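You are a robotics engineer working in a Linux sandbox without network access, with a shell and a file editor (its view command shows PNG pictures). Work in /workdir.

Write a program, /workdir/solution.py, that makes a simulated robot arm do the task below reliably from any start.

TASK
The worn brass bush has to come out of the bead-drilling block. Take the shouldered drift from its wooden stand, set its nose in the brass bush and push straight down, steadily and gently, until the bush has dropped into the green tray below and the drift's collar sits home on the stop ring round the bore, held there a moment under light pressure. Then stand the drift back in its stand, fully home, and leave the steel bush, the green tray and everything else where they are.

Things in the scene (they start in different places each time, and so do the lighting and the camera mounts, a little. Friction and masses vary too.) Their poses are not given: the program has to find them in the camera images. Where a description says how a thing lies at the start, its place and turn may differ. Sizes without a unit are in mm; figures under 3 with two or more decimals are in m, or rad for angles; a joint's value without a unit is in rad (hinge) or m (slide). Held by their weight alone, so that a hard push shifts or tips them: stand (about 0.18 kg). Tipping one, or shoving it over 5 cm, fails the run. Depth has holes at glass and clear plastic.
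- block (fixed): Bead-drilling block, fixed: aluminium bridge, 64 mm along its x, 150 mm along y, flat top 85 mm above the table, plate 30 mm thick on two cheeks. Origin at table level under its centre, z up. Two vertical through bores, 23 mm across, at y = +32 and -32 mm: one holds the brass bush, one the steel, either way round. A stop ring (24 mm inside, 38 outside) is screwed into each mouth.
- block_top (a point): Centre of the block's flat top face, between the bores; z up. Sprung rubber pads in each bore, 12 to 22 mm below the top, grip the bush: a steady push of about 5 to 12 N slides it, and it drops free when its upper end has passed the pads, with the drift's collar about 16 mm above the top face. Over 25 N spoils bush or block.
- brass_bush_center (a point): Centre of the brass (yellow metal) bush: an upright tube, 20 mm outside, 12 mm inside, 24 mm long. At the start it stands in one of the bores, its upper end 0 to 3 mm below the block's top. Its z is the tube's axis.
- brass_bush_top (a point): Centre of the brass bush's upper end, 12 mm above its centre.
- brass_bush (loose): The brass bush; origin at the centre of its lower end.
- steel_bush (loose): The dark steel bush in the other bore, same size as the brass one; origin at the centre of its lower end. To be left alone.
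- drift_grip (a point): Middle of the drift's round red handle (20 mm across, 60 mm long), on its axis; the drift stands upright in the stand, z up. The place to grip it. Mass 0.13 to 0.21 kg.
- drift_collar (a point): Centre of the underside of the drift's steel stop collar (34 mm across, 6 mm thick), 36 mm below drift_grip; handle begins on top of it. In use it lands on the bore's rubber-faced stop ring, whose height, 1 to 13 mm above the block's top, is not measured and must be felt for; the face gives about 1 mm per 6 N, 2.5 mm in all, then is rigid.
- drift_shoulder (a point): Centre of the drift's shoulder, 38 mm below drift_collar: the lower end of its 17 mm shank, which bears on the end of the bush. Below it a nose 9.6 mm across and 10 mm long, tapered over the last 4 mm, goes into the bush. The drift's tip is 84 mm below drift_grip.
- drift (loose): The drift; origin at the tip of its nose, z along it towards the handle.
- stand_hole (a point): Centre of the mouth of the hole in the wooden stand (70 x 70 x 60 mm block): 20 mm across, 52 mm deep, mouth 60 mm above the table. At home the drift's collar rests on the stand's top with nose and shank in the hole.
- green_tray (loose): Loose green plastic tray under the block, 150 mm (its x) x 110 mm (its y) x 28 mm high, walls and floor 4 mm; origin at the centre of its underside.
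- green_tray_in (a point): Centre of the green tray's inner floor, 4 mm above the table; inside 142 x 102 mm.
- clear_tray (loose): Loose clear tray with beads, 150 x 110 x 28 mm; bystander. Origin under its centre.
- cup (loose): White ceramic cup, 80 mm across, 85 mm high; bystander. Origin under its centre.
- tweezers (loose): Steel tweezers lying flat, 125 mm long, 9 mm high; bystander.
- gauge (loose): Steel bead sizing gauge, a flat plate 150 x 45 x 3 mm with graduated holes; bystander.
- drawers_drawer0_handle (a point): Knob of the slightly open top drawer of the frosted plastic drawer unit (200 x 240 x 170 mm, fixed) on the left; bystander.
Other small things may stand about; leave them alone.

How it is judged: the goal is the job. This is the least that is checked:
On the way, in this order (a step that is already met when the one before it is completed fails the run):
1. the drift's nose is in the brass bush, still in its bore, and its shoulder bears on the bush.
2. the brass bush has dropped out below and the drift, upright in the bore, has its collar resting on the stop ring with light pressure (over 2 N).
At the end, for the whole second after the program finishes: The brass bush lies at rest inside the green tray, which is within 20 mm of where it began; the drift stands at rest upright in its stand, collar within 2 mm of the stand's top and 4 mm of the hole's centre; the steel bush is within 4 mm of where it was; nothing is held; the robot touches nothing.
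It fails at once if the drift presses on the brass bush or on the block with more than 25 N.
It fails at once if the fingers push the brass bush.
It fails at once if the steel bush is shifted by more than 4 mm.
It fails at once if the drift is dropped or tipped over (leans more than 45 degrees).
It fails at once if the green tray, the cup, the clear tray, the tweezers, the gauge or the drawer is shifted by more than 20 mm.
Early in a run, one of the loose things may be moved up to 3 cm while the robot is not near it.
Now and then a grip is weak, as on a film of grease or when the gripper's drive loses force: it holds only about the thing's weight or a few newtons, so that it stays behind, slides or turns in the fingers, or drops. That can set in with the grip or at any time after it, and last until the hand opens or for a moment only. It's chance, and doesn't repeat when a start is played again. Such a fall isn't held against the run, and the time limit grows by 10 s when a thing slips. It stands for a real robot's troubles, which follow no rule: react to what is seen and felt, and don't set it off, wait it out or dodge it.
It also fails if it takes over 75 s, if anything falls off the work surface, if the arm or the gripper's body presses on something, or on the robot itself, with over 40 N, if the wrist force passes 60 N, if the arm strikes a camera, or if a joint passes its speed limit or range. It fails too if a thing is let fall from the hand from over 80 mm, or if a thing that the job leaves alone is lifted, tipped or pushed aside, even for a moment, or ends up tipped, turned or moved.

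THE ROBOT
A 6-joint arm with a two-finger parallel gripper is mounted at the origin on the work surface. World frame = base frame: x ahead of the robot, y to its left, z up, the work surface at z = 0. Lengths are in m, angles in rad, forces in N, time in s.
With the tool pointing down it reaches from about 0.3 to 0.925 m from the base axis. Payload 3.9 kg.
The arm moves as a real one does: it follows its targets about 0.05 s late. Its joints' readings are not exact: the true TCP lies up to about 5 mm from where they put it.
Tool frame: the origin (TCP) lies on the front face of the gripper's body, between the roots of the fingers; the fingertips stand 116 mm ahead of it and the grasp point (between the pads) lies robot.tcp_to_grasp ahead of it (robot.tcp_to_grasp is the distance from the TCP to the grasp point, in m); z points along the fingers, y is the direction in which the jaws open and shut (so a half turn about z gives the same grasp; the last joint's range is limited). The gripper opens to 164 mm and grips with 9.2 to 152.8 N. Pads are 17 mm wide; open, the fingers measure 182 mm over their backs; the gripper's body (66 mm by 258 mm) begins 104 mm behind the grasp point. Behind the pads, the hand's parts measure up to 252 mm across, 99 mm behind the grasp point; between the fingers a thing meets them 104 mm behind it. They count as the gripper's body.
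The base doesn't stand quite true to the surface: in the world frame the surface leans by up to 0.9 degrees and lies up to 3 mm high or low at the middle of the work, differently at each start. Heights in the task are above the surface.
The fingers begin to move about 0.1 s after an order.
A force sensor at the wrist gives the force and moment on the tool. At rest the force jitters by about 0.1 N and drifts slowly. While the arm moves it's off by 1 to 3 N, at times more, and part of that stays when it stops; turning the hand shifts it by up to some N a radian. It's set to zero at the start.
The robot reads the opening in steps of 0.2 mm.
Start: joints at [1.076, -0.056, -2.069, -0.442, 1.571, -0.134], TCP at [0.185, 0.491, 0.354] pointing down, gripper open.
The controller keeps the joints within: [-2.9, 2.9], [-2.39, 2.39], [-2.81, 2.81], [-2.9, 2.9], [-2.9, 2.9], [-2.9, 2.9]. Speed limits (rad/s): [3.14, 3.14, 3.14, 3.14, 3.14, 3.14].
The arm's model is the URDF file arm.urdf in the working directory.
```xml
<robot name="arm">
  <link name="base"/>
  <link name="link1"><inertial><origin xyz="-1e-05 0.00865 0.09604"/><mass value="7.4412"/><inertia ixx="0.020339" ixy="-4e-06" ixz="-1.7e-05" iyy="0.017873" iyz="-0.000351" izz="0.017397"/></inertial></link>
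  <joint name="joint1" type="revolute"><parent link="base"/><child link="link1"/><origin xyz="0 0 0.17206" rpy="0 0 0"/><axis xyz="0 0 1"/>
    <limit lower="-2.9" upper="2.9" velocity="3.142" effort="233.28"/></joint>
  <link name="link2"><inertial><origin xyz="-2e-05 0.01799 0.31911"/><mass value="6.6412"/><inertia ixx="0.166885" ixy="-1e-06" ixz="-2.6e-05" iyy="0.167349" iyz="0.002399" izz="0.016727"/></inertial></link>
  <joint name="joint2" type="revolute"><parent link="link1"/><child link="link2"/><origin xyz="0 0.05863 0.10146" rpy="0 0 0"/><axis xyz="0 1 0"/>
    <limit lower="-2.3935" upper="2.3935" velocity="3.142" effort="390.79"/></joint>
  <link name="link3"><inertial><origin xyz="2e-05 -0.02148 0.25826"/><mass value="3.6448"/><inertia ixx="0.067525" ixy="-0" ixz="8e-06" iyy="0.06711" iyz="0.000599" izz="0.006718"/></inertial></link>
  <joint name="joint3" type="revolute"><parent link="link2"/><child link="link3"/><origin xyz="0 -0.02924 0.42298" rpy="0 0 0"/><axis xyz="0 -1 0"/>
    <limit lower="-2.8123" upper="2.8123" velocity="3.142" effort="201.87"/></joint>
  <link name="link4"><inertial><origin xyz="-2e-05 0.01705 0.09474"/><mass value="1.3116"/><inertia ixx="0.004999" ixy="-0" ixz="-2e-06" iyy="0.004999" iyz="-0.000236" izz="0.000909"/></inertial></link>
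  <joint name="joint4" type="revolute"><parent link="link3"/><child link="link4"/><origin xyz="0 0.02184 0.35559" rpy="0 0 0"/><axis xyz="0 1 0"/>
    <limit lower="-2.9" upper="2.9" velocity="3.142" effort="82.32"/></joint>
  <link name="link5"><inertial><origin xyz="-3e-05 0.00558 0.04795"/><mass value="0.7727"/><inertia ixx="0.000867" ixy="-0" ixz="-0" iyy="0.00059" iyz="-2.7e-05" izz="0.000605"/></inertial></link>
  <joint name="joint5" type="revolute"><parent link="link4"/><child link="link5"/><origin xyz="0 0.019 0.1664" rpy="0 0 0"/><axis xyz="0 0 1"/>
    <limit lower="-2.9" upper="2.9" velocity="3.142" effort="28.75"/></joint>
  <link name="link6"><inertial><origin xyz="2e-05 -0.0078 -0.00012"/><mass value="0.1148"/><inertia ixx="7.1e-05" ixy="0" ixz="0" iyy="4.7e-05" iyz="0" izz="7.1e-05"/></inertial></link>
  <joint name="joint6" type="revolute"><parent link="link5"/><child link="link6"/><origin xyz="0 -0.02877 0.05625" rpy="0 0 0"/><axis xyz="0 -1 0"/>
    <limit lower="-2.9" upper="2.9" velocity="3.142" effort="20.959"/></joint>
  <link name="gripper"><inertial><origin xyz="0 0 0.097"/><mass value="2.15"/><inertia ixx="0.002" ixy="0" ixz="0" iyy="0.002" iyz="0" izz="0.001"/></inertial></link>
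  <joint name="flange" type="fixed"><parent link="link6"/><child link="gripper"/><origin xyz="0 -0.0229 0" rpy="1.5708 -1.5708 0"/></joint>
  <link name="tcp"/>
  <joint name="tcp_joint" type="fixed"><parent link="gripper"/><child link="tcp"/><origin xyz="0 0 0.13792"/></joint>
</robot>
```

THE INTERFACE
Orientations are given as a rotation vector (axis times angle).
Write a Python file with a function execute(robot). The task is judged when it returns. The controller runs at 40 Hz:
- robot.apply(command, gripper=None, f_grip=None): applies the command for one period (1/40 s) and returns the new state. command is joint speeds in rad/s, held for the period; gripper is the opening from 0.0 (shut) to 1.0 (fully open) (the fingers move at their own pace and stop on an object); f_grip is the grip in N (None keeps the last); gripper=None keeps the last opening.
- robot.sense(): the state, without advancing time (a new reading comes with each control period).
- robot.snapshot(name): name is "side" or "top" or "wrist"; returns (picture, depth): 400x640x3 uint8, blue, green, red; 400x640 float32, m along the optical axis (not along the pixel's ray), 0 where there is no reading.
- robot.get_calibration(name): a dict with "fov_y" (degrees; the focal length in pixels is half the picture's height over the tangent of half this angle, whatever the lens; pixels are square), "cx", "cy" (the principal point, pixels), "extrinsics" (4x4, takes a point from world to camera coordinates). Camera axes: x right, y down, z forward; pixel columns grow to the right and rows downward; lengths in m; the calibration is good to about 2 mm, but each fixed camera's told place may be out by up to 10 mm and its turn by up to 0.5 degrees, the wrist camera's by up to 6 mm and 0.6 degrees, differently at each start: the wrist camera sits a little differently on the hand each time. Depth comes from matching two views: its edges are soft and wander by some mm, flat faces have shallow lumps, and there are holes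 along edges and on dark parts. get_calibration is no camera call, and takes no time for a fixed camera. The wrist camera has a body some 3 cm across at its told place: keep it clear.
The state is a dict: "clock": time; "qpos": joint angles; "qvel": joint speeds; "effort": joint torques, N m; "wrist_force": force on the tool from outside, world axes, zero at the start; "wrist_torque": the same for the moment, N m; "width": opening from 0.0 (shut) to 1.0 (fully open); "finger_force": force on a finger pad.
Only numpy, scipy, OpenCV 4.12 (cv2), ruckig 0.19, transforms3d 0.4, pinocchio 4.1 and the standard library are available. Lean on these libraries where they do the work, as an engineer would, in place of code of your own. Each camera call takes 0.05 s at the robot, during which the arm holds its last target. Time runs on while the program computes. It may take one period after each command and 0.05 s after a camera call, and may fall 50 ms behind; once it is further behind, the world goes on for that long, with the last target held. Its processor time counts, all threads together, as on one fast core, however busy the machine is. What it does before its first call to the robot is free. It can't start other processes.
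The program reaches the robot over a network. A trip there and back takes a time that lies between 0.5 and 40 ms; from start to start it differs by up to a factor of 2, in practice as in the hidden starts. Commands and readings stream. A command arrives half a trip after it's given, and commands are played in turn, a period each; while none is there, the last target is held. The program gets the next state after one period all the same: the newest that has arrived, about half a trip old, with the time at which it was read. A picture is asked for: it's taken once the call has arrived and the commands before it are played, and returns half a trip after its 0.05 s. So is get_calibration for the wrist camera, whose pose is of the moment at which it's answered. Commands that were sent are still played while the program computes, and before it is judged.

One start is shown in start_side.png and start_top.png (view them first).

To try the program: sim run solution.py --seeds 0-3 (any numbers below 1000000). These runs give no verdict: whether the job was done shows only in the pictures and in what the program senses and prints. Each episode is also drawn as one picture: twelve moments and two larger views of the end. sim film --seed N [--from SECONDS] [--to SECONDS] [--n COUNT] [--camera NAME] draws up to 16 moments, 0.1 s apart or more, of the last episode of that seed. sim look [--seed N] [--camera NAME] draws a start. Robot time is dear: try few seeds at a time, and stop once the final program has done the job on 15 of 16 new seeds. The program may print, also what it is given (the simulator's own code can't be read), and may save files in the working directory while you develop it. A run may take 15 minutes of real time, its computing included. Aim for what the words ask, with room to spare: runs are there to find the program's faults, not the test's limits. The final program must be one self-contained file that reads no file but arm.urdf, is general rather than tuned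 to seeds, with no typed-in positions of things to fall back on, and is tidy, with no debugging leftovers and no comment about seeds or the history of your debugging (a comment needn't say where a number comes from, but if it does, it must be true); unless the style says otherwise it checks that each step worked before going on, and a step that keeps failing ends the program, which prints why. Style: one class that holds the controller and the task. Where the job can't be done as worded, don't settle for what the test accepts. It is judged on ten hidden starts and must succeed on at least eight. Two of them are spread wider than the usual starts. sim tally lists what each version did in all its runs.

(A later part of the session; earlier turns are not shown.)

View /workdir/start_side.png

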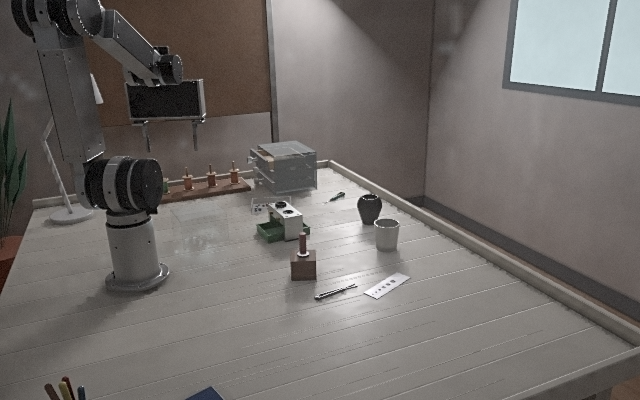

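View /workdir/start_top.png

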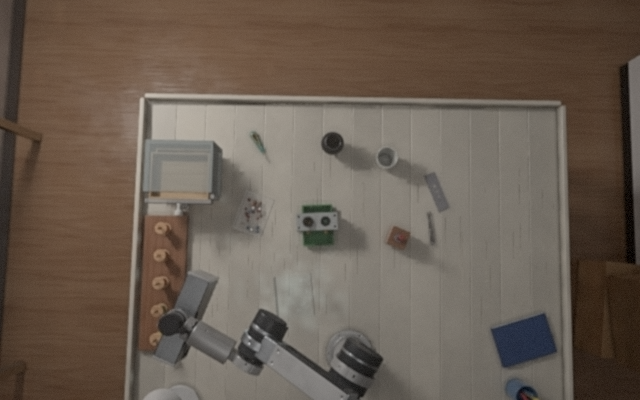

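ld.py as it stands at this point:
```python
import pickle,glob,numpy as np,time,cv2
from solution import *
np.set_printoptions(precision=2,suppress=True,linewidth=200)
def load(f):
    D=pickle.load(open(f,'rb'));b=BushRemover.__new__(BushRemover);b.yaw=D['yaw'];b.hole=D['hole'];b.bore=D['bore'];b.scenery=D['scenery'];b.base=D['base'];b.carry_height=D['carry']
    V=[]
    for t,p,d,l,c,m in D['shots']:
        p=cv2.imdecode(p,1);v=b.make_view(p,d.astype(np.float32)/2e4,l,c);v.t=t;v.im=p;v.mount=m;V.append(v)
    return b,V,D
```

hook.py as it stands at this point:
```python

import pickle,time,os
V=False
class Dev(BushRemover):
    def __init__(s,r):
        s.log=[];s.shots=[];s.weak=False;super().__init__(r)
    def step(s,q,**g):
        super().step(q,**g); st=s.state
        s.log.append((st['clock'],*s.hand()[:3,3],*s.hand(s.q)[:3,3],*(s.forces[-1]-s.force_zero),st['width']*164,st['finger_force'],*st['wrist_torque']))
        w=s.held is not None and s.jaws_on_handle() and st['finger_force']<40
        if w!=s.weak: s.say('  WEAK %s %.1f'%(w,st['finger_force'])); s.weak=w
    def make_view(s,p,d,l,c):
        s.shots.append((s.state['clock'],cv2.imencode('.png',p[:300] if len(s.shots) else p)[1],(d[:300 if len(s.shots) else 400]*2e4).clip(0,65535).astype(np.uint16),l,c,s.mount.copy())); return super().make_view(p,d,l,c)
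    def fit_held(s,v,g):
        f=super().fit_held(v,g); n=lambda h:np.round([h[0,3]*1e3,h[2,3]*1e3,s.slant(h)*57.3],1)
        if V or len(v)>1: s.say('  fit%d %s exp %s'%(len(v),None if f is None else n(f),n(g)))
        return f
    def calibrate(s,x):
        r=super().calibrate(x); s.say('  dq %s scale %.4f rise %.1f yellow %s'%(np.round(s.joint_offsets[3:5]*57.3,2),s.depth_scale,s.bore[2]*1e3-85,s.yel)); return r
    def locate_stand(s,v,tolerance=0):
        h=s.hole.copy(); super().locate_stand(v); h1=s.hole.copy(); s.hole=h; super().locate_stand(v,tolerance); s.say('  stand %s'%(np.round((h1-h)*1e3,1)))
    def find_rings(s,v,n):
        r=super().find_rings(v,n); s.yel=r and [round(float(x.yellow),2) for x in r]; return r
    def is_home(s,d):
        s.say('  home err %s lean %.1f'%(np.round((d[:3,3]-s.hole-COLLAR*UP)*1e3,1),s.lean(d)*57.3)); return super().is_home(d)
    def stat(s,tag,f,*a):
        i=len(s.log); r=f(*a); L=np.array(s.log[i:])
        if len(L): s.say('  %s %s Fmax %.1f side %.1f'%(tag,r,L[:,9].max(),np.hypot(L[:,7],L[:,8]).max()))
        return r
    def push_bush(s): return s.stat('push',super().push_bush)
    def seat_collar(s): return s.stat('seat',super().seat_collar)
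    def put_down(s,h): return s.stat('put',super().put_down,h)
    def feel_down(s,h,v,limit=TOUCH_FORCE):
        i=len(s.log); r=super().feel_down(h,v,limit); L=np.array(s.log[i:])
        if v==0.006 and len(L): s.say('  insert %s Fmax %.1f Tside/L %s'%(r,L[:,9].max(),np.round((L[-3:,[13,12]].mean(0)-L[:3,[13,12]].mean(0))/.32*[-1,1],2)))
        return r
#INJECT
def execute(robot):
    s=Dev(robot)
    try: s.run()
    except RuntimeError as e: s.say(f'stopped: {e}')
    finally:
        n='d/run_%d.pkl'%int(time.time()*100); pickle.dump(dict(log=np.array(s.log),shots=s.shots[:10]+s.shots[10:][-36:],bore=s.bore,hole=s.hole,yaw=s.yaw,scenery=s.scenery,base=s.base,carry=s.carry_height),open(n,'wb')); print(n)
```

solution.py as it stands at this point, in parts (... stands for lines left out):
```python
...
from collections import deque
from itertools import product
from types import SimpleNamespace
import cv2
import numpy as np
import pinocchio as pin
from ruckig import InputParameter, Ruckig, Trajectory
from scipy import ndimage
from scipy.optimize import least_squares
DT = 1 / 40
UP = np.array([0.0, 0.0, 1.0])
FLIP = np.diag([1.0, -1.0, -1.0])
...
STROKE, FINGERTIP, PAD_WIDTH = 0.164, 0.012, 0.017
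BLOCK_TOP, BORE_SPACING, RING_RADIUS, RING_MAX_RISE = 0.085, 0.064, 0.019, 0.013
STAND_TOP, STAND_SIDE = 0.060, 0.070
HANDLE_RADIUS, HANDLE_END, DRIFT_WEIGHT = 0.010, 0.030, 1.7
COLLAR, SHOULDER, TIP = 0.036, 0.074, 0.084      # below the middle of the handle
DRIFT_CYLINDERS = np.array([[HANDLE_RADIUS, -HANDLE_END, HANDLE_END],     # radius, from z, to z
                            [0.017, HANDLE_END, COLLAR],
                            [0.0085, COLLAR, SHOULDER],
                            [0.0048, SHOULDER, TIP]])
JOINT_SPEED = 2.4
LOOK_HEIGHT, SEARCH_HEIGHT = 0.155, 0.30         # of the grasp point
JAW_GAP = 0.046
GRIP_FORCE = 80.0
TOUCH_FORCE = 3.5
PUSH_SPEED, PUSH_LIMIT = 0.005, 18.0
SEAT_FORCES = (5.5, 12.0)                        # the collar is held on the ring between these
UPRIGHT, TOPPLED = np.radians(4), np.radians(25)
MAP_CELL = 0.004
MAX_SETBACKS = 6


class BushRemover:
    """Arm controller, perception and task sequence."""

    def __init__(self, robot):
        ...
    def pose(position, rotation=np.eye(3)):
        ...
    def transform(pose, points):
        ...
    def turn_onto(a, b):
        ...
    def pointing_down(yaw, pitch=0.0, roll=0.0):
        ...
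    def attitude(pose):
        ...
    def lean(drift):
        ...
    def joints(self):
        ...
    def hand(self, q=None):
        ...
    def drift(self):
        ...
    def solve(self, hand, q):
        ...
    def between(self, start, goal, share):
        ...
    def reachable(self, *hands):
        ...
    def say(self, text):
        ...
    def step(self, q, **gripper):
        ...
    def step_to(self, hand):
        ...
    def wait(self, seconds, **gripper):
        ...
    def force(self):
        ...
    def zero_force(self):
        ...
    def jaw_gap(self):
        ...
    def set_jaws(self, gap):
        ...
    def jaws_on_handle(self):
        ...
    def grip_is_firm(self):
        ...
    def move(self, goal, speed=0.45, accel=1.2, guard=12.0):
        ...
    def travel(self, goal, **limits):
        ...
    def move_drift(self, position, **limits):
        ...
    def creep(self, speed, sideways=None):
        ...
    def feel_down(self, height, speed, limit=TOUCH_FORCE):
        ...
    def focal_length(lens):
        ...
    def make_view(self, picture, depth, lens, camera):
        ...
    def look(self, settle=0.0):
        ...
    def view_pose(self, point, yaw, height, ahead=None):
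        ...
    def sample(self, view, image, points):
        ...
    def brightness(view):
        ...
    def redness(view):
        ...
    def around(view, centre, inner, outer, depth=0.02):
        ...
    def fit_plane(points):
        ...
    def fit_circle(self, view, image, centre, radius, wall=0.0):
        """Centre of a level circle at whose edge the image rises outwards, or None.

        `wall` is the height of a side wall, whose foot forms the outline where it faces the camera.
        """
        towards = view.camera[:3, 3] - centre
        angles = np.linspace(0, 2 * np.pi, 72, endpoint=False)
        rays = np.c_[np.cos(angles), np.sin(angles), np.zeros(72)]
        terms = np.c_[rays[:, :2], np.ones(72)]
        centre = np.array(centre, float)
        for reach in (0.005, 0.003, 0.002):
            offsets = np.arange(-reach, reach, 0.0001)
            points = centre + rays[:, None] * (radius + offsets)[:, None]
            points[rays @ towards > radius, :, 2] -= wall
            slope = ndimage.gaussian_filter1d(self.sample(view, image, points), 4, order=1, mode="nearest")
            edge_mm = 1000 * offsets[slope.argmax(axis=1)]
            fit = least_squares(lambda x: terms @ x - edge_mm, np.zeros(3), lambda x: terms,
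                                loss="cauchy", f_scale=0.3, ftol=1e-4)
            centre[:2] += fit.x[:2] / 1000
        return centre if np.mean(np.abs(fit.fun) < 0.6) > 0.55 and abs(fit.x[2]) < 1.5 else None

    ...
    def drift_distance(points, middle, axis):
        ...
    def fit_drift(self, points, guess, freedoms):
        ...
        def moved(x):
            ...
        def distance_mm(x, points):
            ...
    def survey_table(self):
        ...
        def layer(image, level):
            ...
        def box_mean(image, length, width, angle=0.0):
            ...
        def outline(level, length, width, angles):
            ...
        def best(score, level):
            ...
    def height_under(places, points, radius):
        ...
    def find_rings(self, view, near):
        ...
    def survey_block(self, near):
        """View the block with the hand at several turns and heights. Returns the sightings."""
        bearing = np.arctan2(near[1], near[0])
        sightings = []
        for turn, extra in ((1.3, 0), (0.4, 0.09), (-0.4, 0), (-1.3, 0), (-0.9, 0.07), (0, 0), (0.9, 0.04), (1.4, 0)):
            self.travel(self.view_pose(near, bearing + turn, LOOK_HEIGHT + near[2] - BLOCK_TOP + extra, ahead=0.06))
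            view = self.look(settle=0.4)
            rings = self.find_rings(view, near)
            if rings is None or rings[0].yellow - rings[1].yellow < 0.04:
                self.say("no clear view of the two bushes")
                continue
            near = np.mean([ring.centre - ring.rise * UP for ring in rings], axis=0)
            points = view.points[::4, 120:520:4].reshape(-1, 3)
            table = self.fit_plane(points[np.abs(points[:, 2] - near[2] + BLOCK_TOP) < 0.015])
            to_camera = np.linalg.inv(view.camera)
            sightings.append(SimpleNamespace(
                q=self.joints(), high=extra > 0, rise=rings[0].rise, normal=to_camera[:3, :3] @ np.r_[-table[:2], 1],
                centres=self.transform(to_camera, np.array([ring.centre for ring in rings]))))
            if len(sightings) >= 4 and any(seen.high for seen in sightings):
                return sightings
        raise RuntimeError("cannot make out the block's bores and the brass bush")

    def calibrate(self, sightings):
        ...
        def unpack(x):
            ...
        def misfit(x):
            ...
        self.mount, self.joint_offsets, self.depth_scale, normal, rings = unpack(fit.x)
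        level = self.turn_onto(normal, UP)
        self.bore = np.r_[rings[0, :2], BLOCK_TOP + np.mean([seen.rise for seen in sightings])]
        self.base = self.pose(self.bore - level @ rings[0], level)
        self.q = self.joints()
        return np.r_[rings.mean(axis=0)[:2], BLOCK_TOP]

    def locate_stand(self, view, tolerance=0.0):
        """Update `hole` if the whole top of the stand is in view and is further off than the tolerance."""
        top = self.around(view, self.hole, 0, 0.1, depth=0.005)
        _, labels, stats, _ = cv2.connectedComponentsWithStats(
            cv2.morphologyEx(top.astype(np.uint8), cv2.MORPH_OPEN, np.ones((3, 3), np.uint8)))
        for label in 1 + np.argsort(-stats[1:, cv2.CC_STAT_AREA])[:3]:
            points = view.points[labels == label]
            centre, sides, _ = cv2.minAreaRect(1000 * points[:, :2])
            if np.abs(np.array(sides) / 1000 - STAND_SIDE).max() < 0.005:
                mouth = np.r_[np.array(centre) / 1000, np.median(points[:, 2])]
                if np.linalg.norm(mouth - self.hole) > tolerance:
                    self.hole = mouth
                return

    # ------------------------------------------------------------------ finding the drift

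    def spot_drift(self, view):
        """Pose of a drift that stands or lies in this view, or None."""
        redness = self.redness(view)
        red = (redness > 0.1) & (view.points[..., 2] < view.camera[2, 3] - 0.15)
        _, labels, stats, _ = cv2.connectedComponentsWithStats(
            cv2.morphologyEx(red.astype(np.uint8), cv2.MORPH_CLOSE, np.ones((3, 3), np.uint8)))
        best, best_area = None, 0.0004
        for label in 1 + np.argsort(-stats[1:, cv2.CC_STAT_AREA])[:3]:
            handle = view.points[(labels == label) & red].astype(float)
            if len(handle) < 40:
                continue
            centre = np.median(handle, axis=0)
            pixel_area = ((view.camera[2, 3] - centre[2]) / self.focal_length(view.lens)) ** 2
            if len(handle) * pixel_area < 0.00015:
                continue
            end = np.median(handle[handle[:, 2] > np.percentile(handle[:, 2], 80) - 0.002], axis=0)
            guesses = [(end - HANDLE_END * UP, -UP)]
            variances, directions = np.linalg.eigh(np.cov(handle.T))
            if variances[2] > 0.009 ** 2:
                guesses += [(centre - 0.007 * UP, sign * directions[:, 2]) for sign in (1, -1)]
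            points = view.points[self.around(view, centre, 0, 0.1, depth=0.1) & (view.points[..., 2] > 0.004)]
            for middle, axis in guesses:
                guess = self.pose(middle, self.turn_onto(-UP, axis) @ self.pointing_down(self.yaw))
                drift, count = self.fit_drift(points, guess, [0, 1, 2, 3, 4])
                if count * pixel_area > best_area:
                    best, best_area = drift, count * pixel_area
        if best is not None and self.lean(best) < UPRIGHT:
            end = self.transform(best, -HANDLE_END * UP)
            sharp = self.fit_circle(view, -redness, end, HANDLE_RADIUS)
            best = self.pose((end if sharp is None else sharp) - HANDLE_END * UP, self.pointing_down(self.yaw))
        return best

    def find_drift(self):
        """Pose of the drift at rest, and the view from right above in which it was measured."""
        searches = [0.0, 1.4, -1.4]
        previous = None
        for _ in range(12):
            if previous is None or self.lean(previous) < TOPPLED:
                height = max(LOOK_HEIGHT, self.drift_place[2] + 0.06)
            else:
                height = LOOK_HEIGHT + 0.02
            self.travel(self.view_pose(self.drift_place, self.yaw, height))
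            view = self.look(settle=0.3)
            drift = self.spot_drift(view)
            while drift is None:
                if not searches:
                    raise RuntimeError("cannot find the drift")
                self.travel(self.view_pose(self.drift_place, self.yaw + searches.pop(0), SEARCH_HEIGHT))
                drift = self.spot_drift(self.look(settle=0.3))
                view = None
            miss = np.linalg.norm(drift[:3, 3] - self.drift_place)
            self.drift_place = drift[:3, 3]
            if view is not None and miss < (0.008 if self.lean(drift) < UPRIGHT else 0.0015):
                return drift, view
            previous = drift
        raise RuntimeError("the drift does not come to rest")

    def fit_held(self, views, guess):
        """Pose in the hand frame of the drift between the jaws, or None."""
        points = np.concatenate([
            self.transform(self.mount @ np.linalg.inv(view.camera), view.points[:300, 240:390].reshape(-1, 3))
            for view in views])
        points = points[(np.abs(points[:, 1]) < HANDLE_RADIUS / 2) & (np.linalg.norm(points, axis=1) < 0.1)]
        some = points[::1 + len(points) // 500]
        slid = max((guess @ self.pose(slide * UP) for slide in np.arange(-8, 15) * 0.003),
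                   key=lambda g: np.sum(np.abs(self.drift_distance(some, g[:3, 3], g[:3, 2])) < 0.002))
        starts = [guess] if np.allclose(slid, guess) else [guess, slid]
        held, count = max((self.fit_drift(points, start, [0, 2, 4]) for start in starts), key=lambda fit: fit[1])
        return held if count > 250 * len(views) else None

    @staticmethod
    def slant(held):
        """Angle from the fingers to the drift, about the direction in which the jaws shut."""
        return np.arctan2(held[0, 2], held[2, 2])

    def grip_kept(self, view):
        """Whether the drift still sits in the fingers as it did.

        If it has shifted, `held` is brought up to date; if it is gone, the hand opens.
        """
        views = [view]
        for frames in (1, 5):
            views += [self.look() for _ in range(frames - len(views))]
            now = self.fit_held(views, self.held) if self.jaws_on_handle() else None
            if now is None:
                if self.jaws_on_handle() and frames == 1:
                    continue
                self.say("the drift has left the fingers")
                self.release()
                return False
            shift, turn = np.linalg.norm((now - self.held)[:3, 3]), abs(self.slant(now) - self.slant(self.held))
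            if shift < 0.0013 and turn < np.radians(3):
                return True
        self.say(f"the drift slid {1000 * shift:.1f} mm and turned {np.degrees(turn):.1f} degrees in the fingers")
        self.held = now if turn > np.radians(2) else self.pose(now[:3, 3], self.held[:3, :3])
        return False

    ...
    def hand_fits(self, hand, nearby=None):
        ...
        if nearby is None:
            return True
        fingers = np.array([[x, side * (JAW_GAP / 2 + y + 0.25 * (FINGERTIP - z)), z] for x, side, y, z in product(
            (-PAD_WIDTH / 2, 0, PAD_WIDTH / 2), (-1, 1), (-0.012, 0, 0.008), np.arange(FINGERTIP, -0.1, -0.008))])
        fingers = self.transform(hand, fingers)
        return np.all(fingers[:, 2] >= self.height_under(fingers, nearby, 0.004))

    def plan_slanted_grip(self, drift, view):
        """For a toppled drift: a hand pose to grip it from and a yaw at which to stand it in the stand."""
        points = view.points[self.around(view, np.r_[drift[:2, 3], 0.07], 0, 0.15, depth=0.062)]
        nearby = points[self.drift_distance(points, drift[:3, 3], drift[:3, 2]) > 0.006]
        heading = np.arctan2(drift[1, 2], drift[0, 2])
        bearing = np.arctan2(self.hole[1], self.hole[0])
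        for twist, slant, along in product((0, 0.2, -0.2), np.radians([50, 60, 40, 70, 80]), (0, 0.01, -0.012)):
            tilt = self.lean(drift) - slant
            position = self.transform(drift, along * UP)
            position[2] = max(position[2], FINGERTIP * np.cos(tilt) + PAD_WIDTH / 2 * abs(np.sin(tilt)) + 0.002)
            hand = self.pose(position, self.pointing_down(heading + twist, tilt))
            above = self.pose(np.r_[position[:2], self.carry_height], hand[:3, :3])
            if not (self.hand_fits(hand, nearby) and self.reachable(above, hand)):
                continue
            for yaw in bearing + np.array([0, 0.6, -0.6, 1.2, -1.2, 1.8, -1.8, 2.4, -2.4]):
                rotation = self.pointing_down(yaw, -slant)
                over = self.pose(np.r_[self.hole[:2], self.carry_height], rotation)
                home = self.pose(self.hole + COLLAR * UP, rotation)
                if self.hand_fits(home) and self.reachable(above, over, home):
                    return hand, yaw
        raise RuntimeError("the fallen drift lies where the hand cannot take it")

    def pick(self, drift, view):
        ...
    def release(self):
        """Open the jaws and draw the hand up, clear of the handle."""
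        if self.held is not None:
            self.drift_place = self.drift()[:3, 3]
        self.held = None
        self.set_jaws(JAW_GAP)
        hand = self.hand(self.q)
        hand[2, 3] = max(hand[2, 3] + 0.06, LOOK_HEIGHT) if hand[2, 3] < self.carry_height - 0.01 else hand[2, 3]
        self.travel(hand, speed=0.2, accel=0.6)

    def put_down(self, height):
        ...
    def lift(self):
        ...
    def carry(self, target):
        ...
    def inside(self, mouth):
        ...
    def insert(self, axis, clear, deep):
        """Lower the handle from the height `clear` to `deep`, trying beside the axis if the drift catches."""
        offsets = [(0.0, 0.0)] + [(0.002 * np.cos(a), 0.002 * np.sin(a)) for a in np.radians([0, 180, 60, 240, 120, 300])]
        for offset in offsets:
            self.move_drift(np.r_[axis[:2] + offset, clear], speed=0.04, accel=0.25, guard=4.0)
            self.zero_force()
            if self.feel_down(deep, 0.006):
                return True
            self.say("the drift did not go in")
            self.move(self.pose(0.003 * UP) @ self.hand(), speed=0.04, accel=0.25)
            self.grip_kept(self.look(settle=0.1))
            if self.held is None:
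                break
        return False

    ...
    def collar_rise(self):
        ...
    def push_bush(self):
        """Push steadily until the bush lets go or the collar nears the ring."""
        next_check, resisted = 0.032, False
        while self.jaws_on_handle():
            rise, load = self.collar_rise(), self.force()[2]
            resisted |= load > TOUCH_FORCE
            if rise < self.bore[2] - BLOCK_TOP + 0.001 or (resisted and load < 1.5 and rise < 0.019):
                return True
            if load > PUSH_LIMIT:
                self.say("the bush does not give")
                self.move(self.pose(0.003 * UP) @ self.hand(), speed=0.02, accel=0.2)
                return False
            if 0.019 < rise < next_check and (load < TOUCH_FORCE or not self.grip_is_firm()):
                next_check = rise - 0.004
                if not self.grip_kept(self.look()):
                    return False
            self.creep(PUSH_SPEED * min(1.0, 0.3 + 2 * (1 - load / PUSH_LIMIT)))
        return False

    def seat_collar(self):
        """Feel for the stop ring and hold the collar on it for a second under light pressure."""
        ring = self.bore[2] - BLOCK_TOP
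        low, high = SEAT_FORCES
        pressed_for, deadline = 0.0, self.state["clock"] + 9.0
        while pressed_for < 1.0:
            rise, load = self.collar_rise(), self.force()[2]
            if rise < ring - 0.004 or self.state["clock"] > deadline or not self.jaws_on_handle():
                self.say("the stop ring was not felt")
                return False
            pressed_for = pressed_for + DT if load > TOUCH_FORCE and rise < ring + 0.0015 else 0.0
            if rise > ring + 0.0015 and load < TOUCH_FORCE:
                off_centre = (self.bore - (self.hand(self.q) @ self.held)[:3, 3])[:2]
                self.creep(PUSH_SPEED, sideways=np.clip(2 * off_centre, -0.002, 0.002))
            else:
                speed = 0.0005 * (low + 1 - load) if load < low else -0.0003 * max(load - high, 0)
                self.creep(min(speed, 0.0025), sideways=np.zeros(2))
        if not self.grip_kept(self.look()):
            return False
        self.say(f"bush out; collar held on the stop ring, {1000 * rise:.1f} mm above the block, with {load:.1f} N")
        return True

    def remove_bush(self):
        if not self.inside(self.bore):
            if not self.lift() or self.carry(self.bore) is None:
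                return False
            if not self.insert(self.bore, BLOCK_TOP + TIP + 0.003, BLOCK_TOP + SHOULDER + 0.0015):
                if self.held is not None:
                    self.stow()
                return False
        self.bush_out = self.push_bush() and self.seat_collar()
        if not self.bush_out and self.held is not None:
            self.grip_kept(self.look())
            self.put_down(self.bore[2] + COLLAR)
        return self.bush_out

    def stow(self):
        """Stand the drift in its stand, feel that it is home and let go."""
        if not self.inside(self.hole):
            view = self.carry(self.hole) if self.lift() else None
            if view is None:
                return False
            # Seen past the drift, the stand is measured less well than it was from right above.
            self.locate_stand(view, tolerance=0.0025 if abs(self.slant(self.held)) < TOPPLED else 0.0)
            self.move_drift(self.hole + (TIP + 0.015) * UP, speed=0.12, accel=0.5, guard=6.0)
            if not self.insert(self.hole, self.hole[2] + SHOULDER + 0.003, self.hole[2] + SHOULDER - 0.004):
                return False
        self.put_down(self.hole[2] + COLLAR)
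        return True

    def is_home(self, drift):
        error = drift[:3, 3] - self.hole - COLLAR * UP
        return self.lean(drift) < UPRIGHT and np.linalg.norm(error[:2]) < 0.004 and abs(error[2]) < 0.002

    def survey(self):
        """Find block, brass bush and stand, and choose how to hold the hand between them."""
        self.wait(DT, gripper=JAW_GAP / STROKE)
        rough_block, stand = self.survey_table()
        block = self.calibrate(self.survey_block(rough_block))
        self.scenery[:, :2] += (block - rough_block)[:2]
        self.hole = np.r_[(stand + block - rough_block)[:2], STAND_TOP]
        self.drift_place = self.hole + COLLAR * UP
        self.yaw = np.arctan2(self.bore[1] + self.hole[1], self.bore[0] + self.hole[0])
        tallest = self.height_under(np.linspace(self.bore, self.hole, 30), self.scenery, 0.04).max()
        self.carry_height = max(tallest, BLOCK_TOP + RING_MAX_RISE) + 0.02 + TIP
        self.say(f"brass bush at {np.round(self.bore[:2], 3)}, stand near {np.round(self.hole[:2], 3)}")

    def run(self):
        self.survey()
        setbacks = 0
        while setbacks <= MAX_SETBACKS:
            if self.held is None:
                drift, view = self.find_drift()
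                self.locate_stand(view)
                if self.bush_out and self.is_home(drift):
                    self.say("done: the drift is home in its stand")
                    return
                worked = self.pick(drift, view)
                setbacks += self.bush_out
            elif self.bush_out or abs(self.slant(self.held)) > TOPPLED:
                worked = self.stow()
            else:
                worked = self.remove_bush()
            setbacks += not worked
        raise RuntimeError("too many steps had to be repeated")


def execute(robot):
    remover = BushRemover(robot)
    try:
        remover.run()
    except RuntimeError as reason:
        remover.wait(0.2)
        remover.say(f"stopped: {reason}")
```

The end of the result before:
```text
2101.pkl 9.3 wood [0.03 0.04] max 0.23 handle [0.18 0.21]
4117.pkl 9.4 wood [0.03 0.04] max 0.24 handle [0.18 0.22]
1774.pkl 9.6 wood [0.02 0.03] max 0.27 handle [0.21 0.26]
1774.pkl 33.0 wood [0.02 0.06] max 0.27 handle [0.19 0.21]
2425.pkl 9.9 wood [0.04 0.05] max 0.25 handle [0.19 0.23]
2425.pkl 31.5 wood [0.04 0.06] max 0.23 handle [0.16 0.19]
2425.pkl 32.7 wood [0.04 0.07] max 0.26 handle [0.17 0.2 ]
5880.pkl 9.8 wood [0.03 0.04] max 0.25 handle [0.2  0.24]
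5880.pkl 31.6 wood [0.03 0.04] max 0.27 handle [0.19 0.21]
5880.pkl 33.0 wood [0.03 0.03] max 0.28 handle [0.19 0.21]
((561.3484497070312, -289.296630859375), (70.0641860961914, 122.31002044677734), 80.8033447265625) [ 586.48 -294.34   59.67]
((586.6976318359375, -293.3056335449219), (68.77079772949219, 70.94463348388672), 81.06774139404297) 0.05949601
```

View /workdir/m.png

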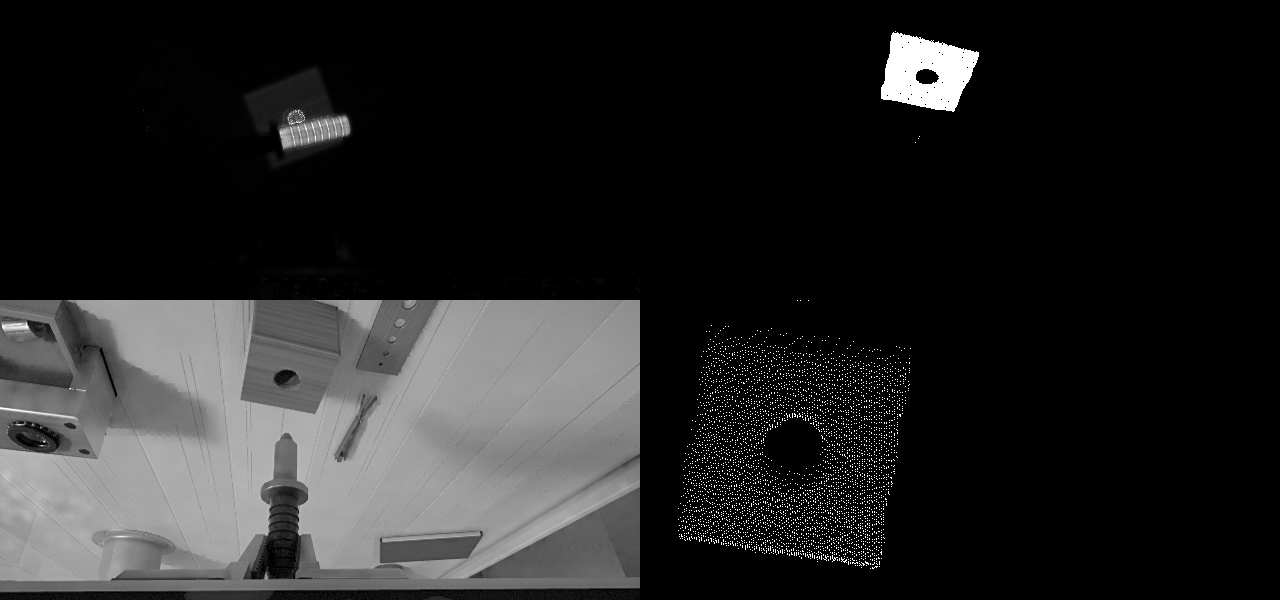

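```bash
cd /workdir; python3 - <<'E'
s=open('solution.py').read()
def rep(a,b):
    global s
    assert s.count(a)==1,a
    s=s.replace(a,b)
a=s.index("    def locate_stand");b=s.index("    # ------------------------------------------------------------------ finding the drift")
s=s[:a]+'''    def locate_stand(self, view, trusted=False):
        """Update `hole` from the outline of the stand's top, if all of it is in view.

        An oblique view is less exact; unless trusted, it counts only if it shows that the stand has moved.
        """
        top = self.around(view, self.hole, 0, 0.1, depth=0.005)
        if top.sum() < 500:
            return
        top &= np.abs(view.points[..., 2] - np.median(view.points[top, 2])) < 0.0025
        _, labels, stats, _ = cv2.connectedComponentsWithStats(
            cv2.morphologyEx(top.astype(np.uint8), cv2.MORPH_OPEN, np.ones((3, 3), np.uint8)))
        for label in 1 + np.argsort(-stats[1:, cv2.CC_STAT_AREA])[:3]:
            points = view.points[labels == label]
            centre, sides, _ = cv2.minAreaRect(1000 * points[:, :2])
            if np.abs(np.array(sides) / 1000 - STAND_SIDE).max() < 0.005:
                mouth = np.r_[np.array(centre) / 1000, np.median(points[:, 2])]
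                overhead = np.linalg.norm((view.camera[:3, 3] - mouth)[:2]) < 0.02
                if trusted or overhead or np.linalg.norm(mouth - self.hole) > 0.003:
                    self.hole = mouth
                return

'''+s[b:]
rep('''            # Seen past the drift, the stand is measured less well than it was from right above.
            self.locate_stand(view, tolerance=0.0025 if abs(self.slant(self.held)) < TOPPLED else 0.0)
''','''            # In a slanted grip, seeing drift and stand together cancels the camera's error along the fingers.
            self.locate_stand(view, trusted=abs(self.slant(self.held)) > TOPPLED)
''')
rep('''            centre = np.median(handle, axis=0)
            pixel_area''','''            centre = np.median(handle, axis=0)
            handle = handle[np.abs(handle[:, 2] - centre[2]) < 0.018]       # dark holes can look red too
            pixel_area''')
rep("red = (redness > 0.1) & (view","red = (cv2.blur(redness, (3, 3)) > 0.11) & (view")
rep('''        _, labels, stats, _ = cv2.connectedComponentsWithStats(
            cv2.morphologyEx(red.astype(np.uint8), cv2.MORPH_CLOSE, np.ones((3, 3), np.uint8)))
''','''        _, labels, stats, _ = cv2.connectedComponentsWithStats(red.astype(np.uint8))
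''')
rep("view.points[(labels == label) & red]","view.points[labels == label]")
rep('''            position[2] = max(position[2], FINGERTIP * np.cos(tilt) + PAD_WIDTH / 2 * abs(np.sin(tilt)) + 0.002)
''','''            position[2] = max(position[2], floor + FINGERTIP * np.cos(tilt) + PAD_WIDTH / 2 * abs(np.sin(tilt)))
''')
rep('''        heading = np.arctan2(drift[1, 2], drift[0, 2])
''','''        below = nearby[nearby[:, 2] < drift[2, 3] - 0.008]
        floor = self.height_under(drift[None, :3, 3], below, 0.04)[0] + 0.002
        heading = np.arctan2(drift[1, 2], drift[0, 2])
''')
open('solution.py','w').write(s)
s=open('hook.py').read()
s=s.replace("def locate_stand(s,v,tolerance=0)","def locate_stand(s,v,trusted=False)").replace("super().locate_stand(v); h1","super().locate_stand(v,True); h1").replace("super().locate_stand(v,tolerance)","super().locate_stand(v,trusted)")
open('hook.py','w').write(s)
E
cat > o8.py <<'E'
from ld import *
for f in sorted(glob.glob('d/run_*')):
    b,V,D=load(f);print(f)
    for v in [v for v in V if v.t>9][:1]+[v for v in V if 31.3<v.t<37 and (v.camera@np.linalg.inv(v.mount))[2,3]>.15][:3]+V[-1:]:
        t=time.time();d=b.spot_drift(v);h=b.hole.copy();b.locate_stand(v,True);print('  %.1f'%v.t,None if d is None else (d[:3,3]*1e3,d[:3,2]),(b.hole-h)*1e3,'%.2f'%(time.time()-t));b.hole=h
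        if d is not None and b.lean(d)>1:
            b.mount=v.mount;b.model=pin.buildModelFromUrdf('arm.urdf');b.data=b.model.createData();b.tcp=b.model.getFrameId('tcp');b.tcp_to_hand=b.pose([0,0,.1042])
            b.q=b.solve(v.camera@np.linalg.inv(v.mount),np.array([0,.2,-1.9,-.5,1.57,0]));t=time.time()
            try: h,y=b.plan_slanted_grip(d,v);print('    plan',b.attitude(h),h[:3,3]*1e3,y,time.time()-t)
            except Exception as e: print('   ',e,time.time()-t)
E
python3 o8.py
```

```text
d/run_179922472101.pkl
  9.3 (array([ 464.5 , -169.59,   95.98]), array([ 0.,  0., -1.])) [-0.09 -0.12  0.06] 0.07
  37.0 (array([465.34,  76.66, 126.94]), array([ 0.,  0., -1.])) [ 0.62  0.76 -0.  ] 0.07
  57.9 (array([ 464.91, -170.28,   96.1 ]), array([ 0.,  0., -1.])) [-0.16 -0.14  0.02] 0.04
d/run_179922484117.pkl
  9.4 (array([ 472.27, -281.23,   95.99]), array([ 0.,  0., -1.])) [-2.29  0.95 -0.01] 0.05
  58.5 (array([ 336.34, -271.73,   13.29]), array([ 0.69, -0.72,  0.11])) [0. 0. 0.] 0.10
    the fallen drift lies where the hand cannot take it 0.0990293025970459
d/run_179922491774.pkl
  9.6 (array([ 517.25, -130.76,   95.92]), array([ 0.,  0., -1.])) [ 0.25 -0.    0.03] 0.05
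  33.0 (array([ 522.8 , -146.36,   72.83]), array([-0.13,  0.98,  0.13])) [0. 0. 0.] 0.10
    plan [1.71 0.83 0.  ] [ 522.8  -146.36   80.29] -0.24689476366464147 0.03223443031311035
  34.2 (array([ 522.82, -146.17,   73.  ]), array([-0.15,  0.98,  0.12])) [0. 0. 0.] 0.11
    plan [ 1.72  0.82 -0.  ] [ 522.82 -146.17   80.38] -0.24689476366464147 0.01180124282836914
  34.2 (array([ 522.82, -146.17,   73.  ]), array([-0.15,  0.98,  0.12])) [0. 0. 0.] 0.10
    plan [ 1.72  0.82 -0.  ] [ 522.82 -146.17   80.38] -0.24689476366464147 0.0195462703704834
d/run_179922492425.pkl
  9.9 (array([ 532.9 , -221.26,   95.95]), array([ 0.,  0., -1.])) [-0.08  0.1   0.02] 0.05
  31.5 (array([ 518.7 , -235.92,   72.58]), array([-0.  ,  0.99,  0.12])) [0. 0. 0.] 0.13
    plan [ 1.57  0.82 -0.  ] [ 518.7  -235.92   80.63] -0.39395505672822934 0.02484583854675293
  32.7 (array([ 518.63, -236.33,   72.61]), array([0.  , 0.99, 0.13])) [0. 0. 0.] 0.10
    plan [1.57 0.83 0.  ] [ 518.63 -236.33   80.45] -0.39395505672822934 0.020779848098754883
  34.0 (array([ 518.55, -236.85,   72.1 ]), array([-0.01,  0.99,  0.13])) [0. 0. 0.] 0.10
    plan [ 1.58  0.83 -0.  ] [ 518.55 -236.85   80.45] -0.39395505672822934 0.018531322479248047
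  41.5 (array([ 518.6 , -236.77,   72.35]), array([0.  , 0.99, 0.13])) [0. 0. 0.] 0.09
    plan [ 1.57  0.83 -0.  ] [ 518.6  -236.77   80.25] -0.39395505672822934 0.018889188766479492
d/run_179922495880.pkl
  9.8 (array([ 585.42, -285.19,   95.53]), array([ 0.,  0., -1.])) [-1.1   9.75  0.07] 0.06
  31.6 (array([ 660.39, -198.08,   12.4 ]), array([-0.42,  0.9 ,  0.11])) [-0.2   0.56 -0.15] 0.08
    plan [ 2.01  0.81 -0.  ] [ 665.46 -208.87   16.43] 0.13485419862942288 0.026323318481445312
  33.0 (array([ 662.2 , -199.3 ,   12.64]), array([-0.43,  0.89,  0.11])) [0.61 0.13 0.03] 0.09
    plan [ 2.02  0.81 -0.  ] [ 667.38 -210.03   16.42] 0.13485419862942288 0.030194759368896484
  33.6 (array([ 661.87, -199.22,   12.5 ]), array([-0.44,  0.89,  0.12])) [ 0.61 -0.24 -0.11] 0.09
    plan [2.03 0.81 0.  ] [ 667.11 -209.93   16.42] 0.13485419862942288 0.03266334533691406
  54.2 (array([ 587.54, -295.13,   95.62]), array([ 0.,  0., -1.])) [-0.21  0.12  0.03] 0.05
```

```bash
cd /workdir; python3 - <<'E'
s=open('solution.py').read()
def rep(a,b):
    global s
    assert s.count(a)==1,a
    s=s.replace(a,b)
def between(a,b,new):
    global s
    i=s.index(a);j=s.index(b,i);s=s[:i]+new+s[j:]
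between("    def find_drift(self)","    def fit_held",'''    def look_down(self, point, height, turns):
        """View from right above the point, with the first of these turns of the hand that the arm can reach."""
        for turn in turns:
            hand = self.view_pose(point, self.yaw + turn, height)
            if self.reachable(hand):
                self.travel(hand)
                return self.look(settle=0.3)
        raise RuntimeError("the camera cannot get over the drift")

    def find_drift(self):
        """Pose of the drift at rest, and the view from right above in which it was measured."""
        searches = [(0.0, 1.3), (1.4, 0.7), (-1.4, -0.7)]
        for _ in range(12):
            view = self.look_down(self.drift_place, max(LOOK_HEIGHT, self.drift_place[2] + 0.06), (0.0, 1.3, -1.3))
            drift = self.spot_drift(view)
            if drift is not None:
                miss = np.linalg.norm(drift[:3, 3] - self.drift_place)
                if miss < (0.008 if self.lean(drift) < UPRIGHT else 0.0015):
                    self.drift_place = drift[:3, 3]
                    return drift, view
            while drift is None:
                if not searches:
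                    raise RuntimeError("cannot find the drift")
                drift = self.spot_drift(self.look_down(self.drift_place, SEARCH_HEIGHT, searches.pop(0)))
            self.drift_place = drift[:3, 3]
        raise RuntimeError("the drift does not come to rest")

''')
rep('''            self.travel(self.view_pose(near, bearing + turn, LOOK_HEIGHT + near[2] - BLOCK_TOP + extra, ahead=0.06))
''','''            hand = self.view_pose(near, bearing + turn, LOOK_HEIGHT + near[2] - BLOCK_TOP + extra, ahead=0.06)
            if not self.reachable(hand):
                continue
            self.travel(hand)
''')
rep('''        hand[2, 3] = max(hand[2, 3] + 0.06, LOOK_HEIGHT) if hand[2, 3] < self.carry_height - 0.01 else hand[2, 3]
''','''        hand[2, 3] = max(hand[2, 3] + 0.06, LOOK_HEIGHT)
''')
rep('''            self.say("the drift did not go in")
            self.move(self.pose(0.003 * UP) @ self.hand(), speed=0.04, accel=0.25)
            self.grip_kept(self.look(settle=0.1))
            if self.held is None:
                break
        return False
''','''            self.grip_kept(self.look())
            if self.held is None:
                return False
            if self.drift()[2, 3] < deep:
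                return True
            self.say("the drift caught on the way in")
            self.move(self.pose(0.003 * UP) @ self.hand(), speed=0.04, accel=0.25)
        return False
''')
between("    def remove_bush(self)","    def is_home",'''    def remove_bush(self):
        """Take the drift to the brass bush and push it out; after a slip, leave the drift in the bore."""
        if not self.inside(self.bore):
            if not self.lift() or self.carry(self.bore) is None:
                return
            if not self.insert(self.bore, BLOCK_TOP + TIP + 0.003, BLOCK_TOP + SHOULDER + 0.0015):
                return
        self.bush_out = self.push_bush() and self.seat_collar()
        if not self.bush_out and self.held is not None:
            self.grip_kept(self.look())
            self.put_down(self.bore[2] + COLLAR)

    def stow(self):
        """Stand the drift in its stand, feel that it is borne and let go, unless it is lost on the way."""
        for _ in range(3):
            if not self.inside(self.hole):
                view = self.carry(self.hole) if self.lift() else None
                if view is None:
                    return
                # In a slanted grip, seeing drift and stand together cancels the camera's error along the fingers.
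                self.locate_stand(view, trusted=self.is_slanted())
                self.move_drift(self.hole + (TIP + 0.015) * UP, speed=0.12, accel=0.5, guard=6.0)
                went_in = self.insert(self.hole, self.hole[2] + SHOULDER + 0.003, self.hole[2] + SHOULDER - 0.004)
                if not went_in and self.held is not None:
                    continue
            self.put_down(self.hole[2] + COLLAR)
            return
        raise RuntimeError("the drift does not go into the stand")

''')
between("    def survey(self)","def execute",'''    def survey(self):
        """Find block, brass bush, drift and stand, and choose how to carry the drift between them."""
        self.wait(DT, gripper=JAW_GAP / STROKE)
        rough_block, stand = self.survey_table()
        block = self.calibrate(self.survey_block(rough_block))
        top_camera_error = (rough_block - block)[:2]
        self.scenery[:, :2] -= top_camera_error
        self.drift_place = np.r_[stand[:2] - top_camera_error, STAND_TOP + COLLAR]
        self.yaw = np.arctan2(self.bore[1] + self.drift_place[1], self.bore[0] + self.drift_place[0])
        drift, _ = self.find_drift()
        self.hole = drift[:3, 3] - COLLAR * UP
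        tallest = self.height_under(np.linspace(self.bore, self.hole, 30), self.scenery, 0.04).max()
        self.carry_height = max(tallest, BLOCK_TOP + RING_MAX_RISE) + 0.02 + TIP
        self.say(f"brass bush at {np.round(self.bore[:2], 3)}, stand at {np.round(self.hole[:2], 3)}")

    def run(self):
        """Each round starts with an empty hand and takes up the job from wherever the drift is."""
        self.survey()
        for _ in range(MAX_ROUNDS):
            drift, view = self.find_drift()
            self.locate_stand(view)
            if self.bush_out and self.is_home(drift):
                self.say("done: the drift is home in its stand")
                return
            if self.pick(drift, view) and not self.bush_out and not self.is_slanted():
                self.remove_bush()
            if self.held is not None:
                self.stow()
        raise RuntimeError("the job is not done after repeated grips")


''')
rep("MAX_SETBACKS = 6","MAX_ROUNDS = 8")
rep('''    def grip_kept(self, view):''','''    def is_slanted(self):
        return abs(self.slant(self.held)) > TOPPLED

    def grip_kept(self, view):''')
rep('''        for frames in (1, 5):
            views += [self.look() for _ in range(frames - len(views))]
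            now = self.fit_held(views, self.held) if self.jaws_on_handle() else None
            if now is None:
                if self.jaws_on_handle() and frames == 1:
                    continue
                self.say("the drift has left the fingers")
                self.release()
                return False
            shift, turn = np.linalg.norm((now - self.held)[:3, 3]), abs(self.slant(now) - self.slant(self.held))
            if shift < 0.0013 and turn < np.radians(3):
                return True
''','''        for frames in (1, 5):       # a doubt from one picture is settled with more
            views += [self.look() for _ in range(frames - len(views))]
            now = self.fit_held(views, self.held) if self.jaws_on_handle() else None
            if now is not None:
                shift, turn = np.linalg.norm((now - self.held)[:3, 3]), abs(self.slant(now) - self.slant(self.held))
                if shift < 0.0013 and turn < np.radians(3):
                    return True
        if now is None:
            self.say("the drift has left the fingers")
            self.release()
            return False
''')
rep('''        towards = view.camera[:3, 3] - centre
''','''        towards = view.camera[:3, 3] - centre
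''')
rep('''        return body[:, 2]''' if 0 else '''    def plan_slanted_grip(self, drift, view):''','''    def plan_slanted_grip(self, drift, view):''')
open('solution.py','w').write(s)
E
awk 'length>122{print FILENAME": "FNR": "length}' solution.py; cat > o9.py <<'E'
from ld import *
for f in sorted(glob.glob('d/run_*')):
    b,V,D=load(f);o=b.fit_drift
    def fd(*a):
        r=o(*a);print('%.1f deg %d'%(b.lean(r[0])*57.3,r[1]),end='; ');return r
    b.fit_drift=fd
    for v in [v for v in V if v.t>9][:1]+V[-1:]: b.spot_drift(v)
    print()
E
python3 o9.py; . ./mk.sh; mk inj.py "LATE=True;FRAC=0.3"; sim run dev.py --seeds 26| grep -v drawn; mk inj.py "LATE=False;FRAC=0.15"; sim run dev.py --seeds 21| grep -v drawn
```

```text
0.6 deg 1269; 0.5 deg 1215; 
1.5 deg 1225; 9.5 deg 380; 82.9 deg 1126; 96.3 deg 2061; 
0.6 deg 1263; 19.4 deg 589; 97.1 deg 2872; 83.0 deg 1641; 
0.2 deg 1229; 8.9 deg 274; 81.4 deg 780; 97.3 deg 1306; 
0.5 deg 1261; 0.4 deg 1292; 
seed 26: ran (56.03 s, 0.83 s of it while the program computed)
  peaks (forces smoothed over 0.04 s; joint_speed as a share of its limit): {'wrist_N': 10.98, 'joint_speed': 0.75}
  printed:
    [  7.3 s]   dq [-0.51  0.2 ] scale 1.0022 rise 1.7 yellow [0.15, -0.06]
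    [  9.3 s]   spot (array([ 516.9, -130.8,   96.1]), array([ 0.,  0., -1.]))
    [  9.3 s] brass bush at [0.477 0.164], stand at [ 0.517 -0.131]
    [ 10.0 s]   spot (array([ 517.1, -130.8,   96.2]), array([ 0.,  0., -1.]))
    [ 10.0 s]   stand [0.4 0.2 0.1]
    [ 12.7 s]   fit4 [-0.1  0.3  0.5] exp [ 0. -0.  0.]
    [ 19.4 s]   insert True Fmax 0.2 Tside/L [-0.    0.02]
    [ 24.2 s]   push True Fmax 9.1 side 1.5
    [ 28.7 s] bush out; collar held on the stop ring, 0.3 mm above the block, with 6.4 N
    [ 28.7 s]   seat True Fmax 6.5 side 2.8
    [ 30.6 s]   INJECT drop
    [ 30.8 s]   WEAK True 3.2
    [ 31.2 s]   WEAK False 0.0
    [ 31.8 s] the drift has left the fingers
    [ 34.4 s]   spot (array([ 522.7, -145.1,   72.9]), array([-0.14,  0.98,  0.12]))
    [ 35.7 s]   spot (array([ 522.9, -145.1,   73. ]), array([-0.16,  0.98,  0.12]))
    [ 35.7 s]   stand [0. 0. 0.]
    [ 35.7 s]   home err [  5.6 -14.5 -23.2] lean 96.9
    [ 35.7 s] the drift has toppled; taking it at a slant
    [ 35.7 s]   plan att [ 1.73  0.82 -0.  ] yaw -0.25
    [ 41.9 s]   fit4 [-6.4  4.8 50.1] exp [-5.5  5.1 50. ]
    [ 46.0 s]   stand [ 0.4 -0.  -1.1]
    [ 49.3 s]   insert True Fmax 0.5 Tside/L [ 0.09 -0.02]
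    [ 53.1 s]   put None Fmax 8.5 side 2.2
    [ 54.7 s]   spot (array([ 517. , -131.1,   95.9]), array([ 0.,  0., -1.]))
    [ 54.7 s]   stand [-0.1 -0.4  1. ]
    [ 54.7 s]   home err [-0.6 -0.1 -0.2] lean 0.0
    [ 54.7 s] done: the drift is home in its stand
    d/run_179922529276.pkl
1 run
seed 21: ran (80.86 s, 0.78 s of it while the program computed)
  peaks (forces smoothed over 0.04 s; joint_speed as a share of its limit): {'wrist_N': 10.36, 'joint_speed': 0.76}
  printed:
    [  7.8 s]   dq [-0.53  0.21] scale 1.0021 rise 11.8 yellow [0.18, -0.06]
    [  9.6 s]   spot (array([ 527.3, -243.4,   96.1]), array([ 0.,  0., -1.]))
    [  9.6 s] brass bush at [0.619 0.028], stand at [ 0.527 -0.243]
    [ 10.2 s]   spot (array([ 527.3, -243.5,   96.1]), array([ 0.,  0., -1.]))
    [ 10.2 s]   stand [0.4 0.5 0.2]
    [ 12.9 s]   fit4 [-0.5  0.3  0.1] exp [-0.1  0.1 -0. ]
    [ 13.7 s]   WEAK True 33.6
    [ 13.8 s]   WEAK False 80.1
    [ 14.7 s]   fit5 [-0.5  7.4 -0.1] exp [-0.5  0.3 -0. ]
    [ 14.7 s] the drift slid 7.1 mm and turned 0.1 degrees in the fingers
    [ 14.7 s] putting the drift back for a new grip
    [ 20.5 s]   put None Fmax 6.5 side 1.8
    [ 21.6 s]   spot (array([ 528.1, -243.9,   96. ]), array([ 0.,  0., -1.]))
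    [ 21.6 s]   stand [-0.2 -0.1 -0. ]
    [ 24.3 s]   fit4 [-0.6  0.2  0.6] exp [-0.1  0.  -0. ]
    [ 26.3 s]   INJECT drop
    [ 26.5 s]   WEAK True 3.2
    [ 26.9 s]   WEAK False 0.0
    [ 27.5 s] the drift has left the fingers
    [ 30.1 s]   spot (array([ 626.7, -205.3,   12.6]), array([-0.37,  0.92,  0.11]))
    [ 31.6 s]   spot (array([ 625.9, -206.1,   13. ]), array([-0.37,  0.92,  0.12]))
    [ 31.6 s]   stand [ 0.5 -0.6 -0.2]
    [ 31.6 s] the drift has toppled; taking it at a slant
    [ 31.6 s]   plan att [ 1.96  0.81 -0.  ] yaw -0.43
    [ 38.3 s]   fit4 [-3.1  2.6 49.9] exp [-2.5  2.5 50. ]
    [ 43.2 s]   stand [ 0.7 -0.5 -1.1]
    [ 46.5 s]   insert True Fmax 0.2 Tside/L [-0.   -0.02]
    [ 50.2 s]   put None Fmax 9.2 side 1.7
    [ 52.0 s]   spot (array([ 527.8, -243.1,   95.9]), array([ 0.,  0., -1.]))
    [ 52.0 s]   stand [-0.5  0.7  0.9]
    [ 54.7 s]   fit4 [-0.3  0.   0.2] exp [-0.1  0.1 -0. ]
    [ 61.3 s]   insert True Fmax 0.7 Tside/L [ 0.02 -0.01]
    [ 66.2 s]   push True Fmax 10.0 side 2.2
    [ 68.5 s] bush out; collar held on the stop ring, 10.8 mm above the block, with 6.7 N
    [ 68.5 s]   seat True Fmax 6.8 side 3.2
    [ 71.4 s]   stand [ 0.7 -0.4 -0.1]
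    [ 74.7 s]   insert True Fmax 0.6 Tside/L [0.05 0.03]
    [ 78.4 s]   put None Fmax 6.8 side 1.9
    [ 79.5 s]   spot (array([ 528.6, -242.9,   96.1]), array([ 0.,  0., -1.]))
    [ 79.5 s]   stand [ 0.1 -0.1  0.2]
    [ 79.5 s]   home err [ 0.7 -0.1 -0.1] lean 0.0
    [ 79.5 s] done: the drift is home in its stand
    d/run_179922544005.pkl
1 run
```

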